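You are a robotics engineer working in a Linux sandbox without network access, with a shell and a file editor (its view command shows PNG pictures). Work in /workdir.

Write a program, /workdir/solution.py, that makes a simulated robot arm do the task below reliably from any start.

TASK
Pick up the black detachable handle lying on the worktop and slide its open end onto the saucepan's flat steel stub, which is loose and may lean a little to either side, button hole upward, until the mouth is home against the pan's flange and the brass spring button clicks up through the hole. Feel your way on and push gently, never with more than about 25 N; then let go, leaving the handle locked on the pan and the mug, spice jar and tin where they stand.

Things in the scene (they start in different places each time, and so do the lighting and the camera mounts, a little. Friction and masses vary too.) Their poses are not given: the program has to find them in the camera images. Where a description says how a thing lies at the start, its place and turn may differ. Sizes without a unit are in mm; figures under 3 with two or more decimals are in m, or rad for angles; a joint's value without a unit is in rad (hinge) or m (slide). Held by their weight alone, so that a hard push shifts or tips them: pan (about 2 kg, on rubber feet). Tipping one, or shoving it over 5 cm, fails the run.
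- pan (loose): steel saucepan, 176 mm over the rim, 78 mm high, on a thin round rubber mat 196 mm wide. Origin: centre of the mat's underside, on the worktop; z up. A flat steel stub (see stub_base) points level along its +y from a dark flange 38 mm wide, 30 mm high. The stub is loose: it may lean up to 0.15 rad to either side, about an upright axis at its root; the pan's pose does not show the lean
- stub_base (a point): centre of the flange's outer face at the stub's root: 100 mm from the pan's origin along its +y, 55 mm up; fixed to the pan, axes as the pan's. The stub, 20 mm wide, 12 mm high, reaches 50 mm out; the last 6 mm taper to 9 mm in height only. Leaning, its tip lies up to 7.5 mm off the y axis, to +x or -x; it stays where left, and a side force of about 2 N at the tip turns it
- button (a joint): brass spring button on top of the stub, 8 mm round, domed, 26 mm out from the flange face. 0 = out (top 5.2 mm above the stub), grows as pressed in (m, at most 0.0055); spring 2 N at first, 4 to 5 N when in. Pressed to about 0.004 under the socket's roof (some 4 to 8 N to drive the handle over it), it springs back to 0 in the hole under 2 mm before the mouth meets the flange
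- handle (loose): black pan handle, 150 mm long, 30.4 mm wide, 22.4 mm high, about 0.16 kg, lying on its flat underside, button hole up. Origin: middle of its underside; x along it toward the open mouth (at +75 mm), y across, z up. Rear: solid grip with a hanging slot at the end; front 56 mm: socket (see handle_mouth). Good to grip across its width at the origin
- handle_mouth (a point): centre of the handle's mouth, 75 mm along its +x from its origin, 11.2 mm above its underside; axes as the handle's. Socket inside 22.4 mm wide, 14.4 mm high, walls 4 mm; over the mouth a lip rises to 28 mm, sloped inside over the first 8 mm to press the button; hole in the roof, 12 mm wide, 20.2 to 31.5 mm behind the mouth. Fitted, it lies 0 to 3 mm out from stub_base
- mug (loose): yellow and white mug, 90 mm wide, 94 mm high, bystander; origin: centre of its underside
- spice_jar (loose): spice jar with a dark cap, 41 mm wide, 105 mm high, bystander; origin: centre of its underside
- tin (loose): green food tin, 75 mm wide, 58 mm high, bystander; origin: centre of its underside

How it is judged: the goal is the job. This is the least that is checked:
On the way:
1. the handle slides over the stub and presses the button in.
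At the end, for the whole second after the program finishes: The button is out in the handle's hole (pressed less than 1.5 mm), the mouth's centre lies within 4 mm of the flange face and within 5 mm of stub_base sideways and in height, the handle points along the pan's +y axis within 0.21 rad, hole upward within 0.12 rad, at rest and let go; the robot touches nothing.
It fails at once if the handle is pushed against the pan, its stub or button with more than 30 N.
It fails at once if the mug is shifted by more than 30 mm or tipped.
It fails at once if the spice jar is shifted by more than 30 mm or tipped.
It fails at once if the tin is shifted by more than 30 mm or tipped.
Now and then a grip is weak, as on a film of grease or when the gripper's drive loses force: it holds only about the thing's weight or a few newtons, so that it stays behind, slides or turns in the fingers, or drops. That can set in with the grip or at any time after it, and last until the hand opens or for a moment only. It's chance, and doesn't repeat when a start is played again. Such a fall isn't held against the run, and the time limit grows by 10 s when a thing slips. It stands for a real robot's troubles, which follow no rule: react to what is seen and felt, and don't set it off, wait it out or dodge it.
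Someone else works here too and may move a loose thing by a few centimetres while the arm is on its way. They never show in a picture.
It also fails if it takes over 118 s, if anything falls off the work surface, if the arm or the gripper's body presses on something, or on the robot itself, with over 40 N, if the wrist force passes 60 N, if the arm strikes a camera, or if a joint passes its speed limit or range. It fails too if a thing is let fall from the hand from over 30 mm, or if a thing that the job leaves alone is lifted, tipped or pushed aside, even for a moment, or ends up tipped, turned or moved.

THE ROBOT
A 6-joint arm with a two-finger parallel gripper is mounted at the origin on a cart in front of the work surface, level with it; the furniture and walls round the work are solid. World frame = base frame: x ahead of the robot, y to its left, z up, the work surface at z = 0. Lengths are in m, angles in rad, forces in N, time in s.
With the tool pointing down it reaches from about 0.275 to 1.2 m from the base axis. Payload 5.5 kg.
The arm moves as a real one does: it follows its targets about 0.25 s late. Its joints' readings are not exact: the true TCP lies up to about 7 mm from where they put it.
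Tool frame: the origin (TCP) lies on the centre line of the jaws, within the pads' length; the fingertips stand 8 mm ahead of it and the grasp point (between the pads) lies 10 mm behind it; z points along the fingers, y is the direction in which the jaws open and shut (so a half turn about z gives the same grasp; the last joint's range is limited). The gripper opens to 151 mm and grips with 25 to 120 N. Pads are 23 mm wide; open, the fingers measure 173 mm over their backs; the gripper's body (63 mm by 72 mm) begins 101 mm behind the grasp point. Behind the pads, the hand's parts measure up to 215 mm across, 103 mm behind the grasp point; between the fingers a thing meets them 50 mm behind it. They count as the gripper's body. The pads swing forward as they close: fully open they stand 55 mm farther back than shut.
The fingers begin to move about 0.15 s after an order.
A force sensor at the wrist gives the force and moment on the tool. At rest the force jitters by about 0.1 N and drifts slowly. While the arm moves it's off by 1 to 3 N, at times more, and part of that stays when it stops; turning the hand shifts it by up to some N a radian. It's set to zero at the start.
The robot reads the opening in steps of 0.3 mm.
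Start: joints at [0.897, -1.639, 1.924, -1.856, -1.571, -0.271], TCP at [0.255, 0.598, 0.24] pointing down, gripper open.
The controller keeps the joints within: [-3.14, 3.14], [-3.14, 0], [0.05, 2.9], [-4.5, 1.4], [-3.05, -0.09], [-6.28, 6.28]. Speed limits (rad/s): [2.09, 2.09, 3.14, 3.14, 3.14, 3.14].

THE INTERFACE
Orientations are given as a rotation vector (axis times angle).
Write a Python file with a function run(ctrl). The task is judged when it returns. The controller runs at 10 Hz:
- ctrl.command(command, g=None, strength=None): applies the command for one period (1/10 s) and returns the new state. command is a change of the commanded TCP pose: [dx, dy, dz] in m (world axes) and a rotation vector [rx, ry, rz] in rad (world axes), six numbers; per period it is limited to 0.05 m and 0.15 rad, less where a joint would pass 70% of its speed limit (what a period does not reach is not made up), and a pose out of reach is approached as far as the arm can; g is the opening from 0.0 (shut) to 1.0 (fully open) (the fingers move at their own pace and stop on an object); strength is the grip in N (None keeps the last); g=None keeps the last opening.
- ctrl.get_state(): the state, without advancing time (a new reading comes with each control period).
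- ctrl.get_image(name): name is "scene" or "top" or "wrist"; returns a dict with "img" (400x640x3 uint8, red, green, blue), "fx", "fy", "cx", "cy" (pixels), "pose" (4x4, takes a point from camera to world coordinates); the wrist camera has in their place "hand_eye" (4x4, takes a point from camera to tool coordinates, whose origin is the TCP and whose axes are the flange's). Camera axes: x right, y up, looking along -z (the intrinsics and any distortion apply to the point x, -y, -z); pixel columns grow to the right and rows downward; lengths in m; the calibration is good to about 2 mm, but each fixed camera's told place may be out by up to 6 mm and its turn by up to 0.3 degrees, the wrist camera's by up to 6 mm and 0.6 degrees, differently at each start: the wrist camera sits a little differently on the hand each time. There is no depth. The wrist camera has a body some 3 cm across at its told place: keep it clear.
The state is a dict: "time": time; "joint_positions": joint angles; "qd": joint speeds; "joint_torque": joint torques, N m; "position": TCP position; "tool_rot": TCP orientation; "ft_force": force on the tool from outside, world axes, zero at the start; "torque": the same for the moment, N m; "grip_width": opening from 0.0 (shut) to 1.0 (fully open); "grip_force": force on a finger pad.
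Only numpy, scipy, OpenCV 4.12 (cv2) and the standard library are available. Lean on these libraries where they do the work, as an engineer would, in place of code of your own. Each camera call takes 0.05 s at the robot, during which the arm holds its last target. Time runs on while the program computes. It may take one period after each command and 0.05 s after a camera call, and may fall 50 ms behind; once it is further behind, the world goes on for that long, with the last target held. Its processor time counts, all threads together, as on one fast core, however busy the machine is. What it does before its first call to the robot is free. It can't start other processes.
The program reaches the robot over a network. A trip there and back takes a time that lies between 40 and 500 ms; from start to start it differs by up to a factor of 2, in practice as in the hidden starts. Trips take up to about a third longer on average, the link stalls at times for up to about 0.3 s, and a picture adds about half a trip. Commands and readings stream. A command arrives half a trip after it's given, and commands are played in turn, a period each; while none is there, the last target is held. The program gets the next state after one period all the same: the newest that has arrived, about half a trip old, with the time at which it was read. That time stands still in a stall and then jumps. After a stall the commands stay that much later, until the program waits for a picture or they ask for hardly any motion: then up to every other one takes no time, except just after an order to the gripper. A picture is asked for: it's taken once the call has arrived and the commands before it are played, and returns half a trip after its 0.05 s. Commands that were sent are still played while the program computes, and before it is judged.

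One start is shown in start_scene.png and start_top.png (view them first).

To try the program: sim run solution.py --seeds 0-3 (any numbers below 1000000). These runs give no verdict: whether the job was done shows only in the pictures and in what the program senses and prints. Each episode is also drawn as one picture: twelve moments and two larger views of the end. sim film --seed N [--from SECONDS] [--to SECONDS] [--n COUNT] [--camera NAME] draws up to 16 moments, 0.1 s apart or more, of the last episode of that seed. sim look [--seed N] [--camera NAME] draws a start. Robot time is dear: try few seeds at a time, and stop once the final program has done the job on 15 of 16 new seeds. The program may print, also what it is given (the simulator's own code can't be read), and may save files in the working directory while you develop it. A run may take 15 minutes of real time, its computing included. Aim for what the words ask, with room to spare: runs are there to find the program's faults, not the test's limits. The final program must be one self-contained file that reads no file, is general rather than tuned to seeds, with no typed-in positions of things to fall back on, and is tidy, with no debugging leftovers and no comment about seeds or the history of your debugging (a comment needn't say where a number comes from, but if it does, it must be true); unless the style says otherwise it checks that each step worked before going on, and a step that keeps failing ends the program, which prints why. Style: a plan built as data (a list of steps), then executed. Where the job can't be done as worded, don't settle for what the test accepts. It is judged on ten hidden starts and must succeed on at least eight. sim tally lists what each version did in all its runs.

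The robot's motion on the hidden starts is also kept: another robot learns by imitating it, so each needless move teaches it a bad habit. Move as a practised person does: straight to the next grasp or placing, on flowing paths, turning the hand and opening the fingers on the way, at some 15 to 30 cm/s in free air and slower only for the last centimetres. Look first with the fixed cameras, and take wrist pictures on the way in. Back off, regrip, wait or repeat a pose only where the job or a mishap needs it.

View /workdir/start_scene.png

View /workdir/start_top.png

```bash
cd /workdir; ls -la; sim --help; sim run --help; sim look --help; sim film --help; python3 -V; nproc; python3 -c "import numpy, scipy, cv2; print(numpy.__version__, scipy.__version__, cv2.__version__)"
```

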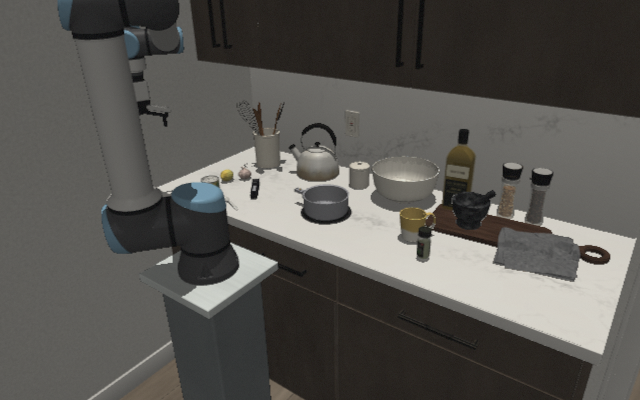

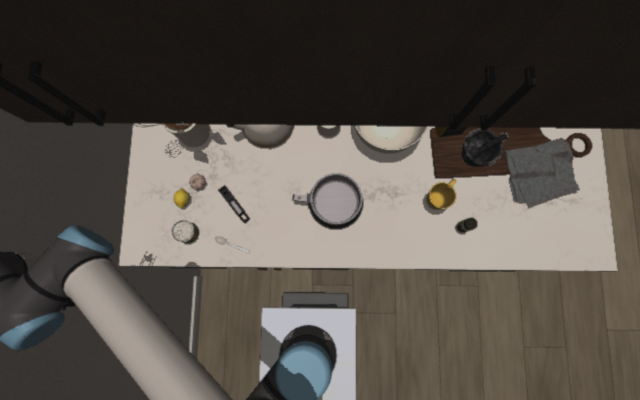

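```text
total 608
drwxr-xr-x  3 agent agent   4096 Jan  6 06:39 .
drwxr-xr-x 23 root  root    4096 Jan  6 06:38 ..
drwxr-xr-x  2 agent agent   4096 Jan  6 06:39 pics
-rw-r--r--  1 agent agent 329981 Jan  1  1970 start_scene.png
-rw-r--r--  1 agent agent 276155 Jan  1  1970 start_top.png
usage: sim [-h] {run,look,film,tally} ...

positional arguments:
  {run,look,film,tally}

options:
  -h, --help            show this help message and exit
usage: sim run [-h] [--seeds SEEDS] [--film] program

positional arguments:
  program

options:
  -h, --help     show this help message and exit
  --seeds SEEDS
  --film
usage: sim look [-h] [--seed SEED] [--camera CAMERA]

options:
  -h, --help       show this help message and exit
  --seed SEED
  --camera CAMERA
usage: sim film [-h] [--seed SEED] [--from START] [--to STOP] [--n N]
                [--camera CAMERA]

options:
  -h, --help       show this help message and exit
  --seed SEED
  --from START
  --to STOP
  --n N
  --camera CAMERA
Python 3.13.15
4
2.3.5 1.16.1 4.12.0
```

```bash
cd /workdir; for s in 0 1 2 3 4 5; do sim look --seed $s --camera top; done; sim look --seed 0 --camera wrist; sim look --seed 1; ls pics; sim tally
```

```text
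picture: /workdir/pics/look_1.png
picture: /workdir/pics/look_2.png
picture: /workdir/pics/look_3.png
picture: /workdir/pics/look_4.png
picture: /workdir/pics/look_5.png
picture: /workdir/pics/look_6.png
picture: /workdir/pics/look_7.png
picture: /workdir/pics/look_8.png
look_1.png
look_2.png
look_3.png
look_4.png
look_5.png
look_6.png
look_7.png
look_8.png
no runs yet
```

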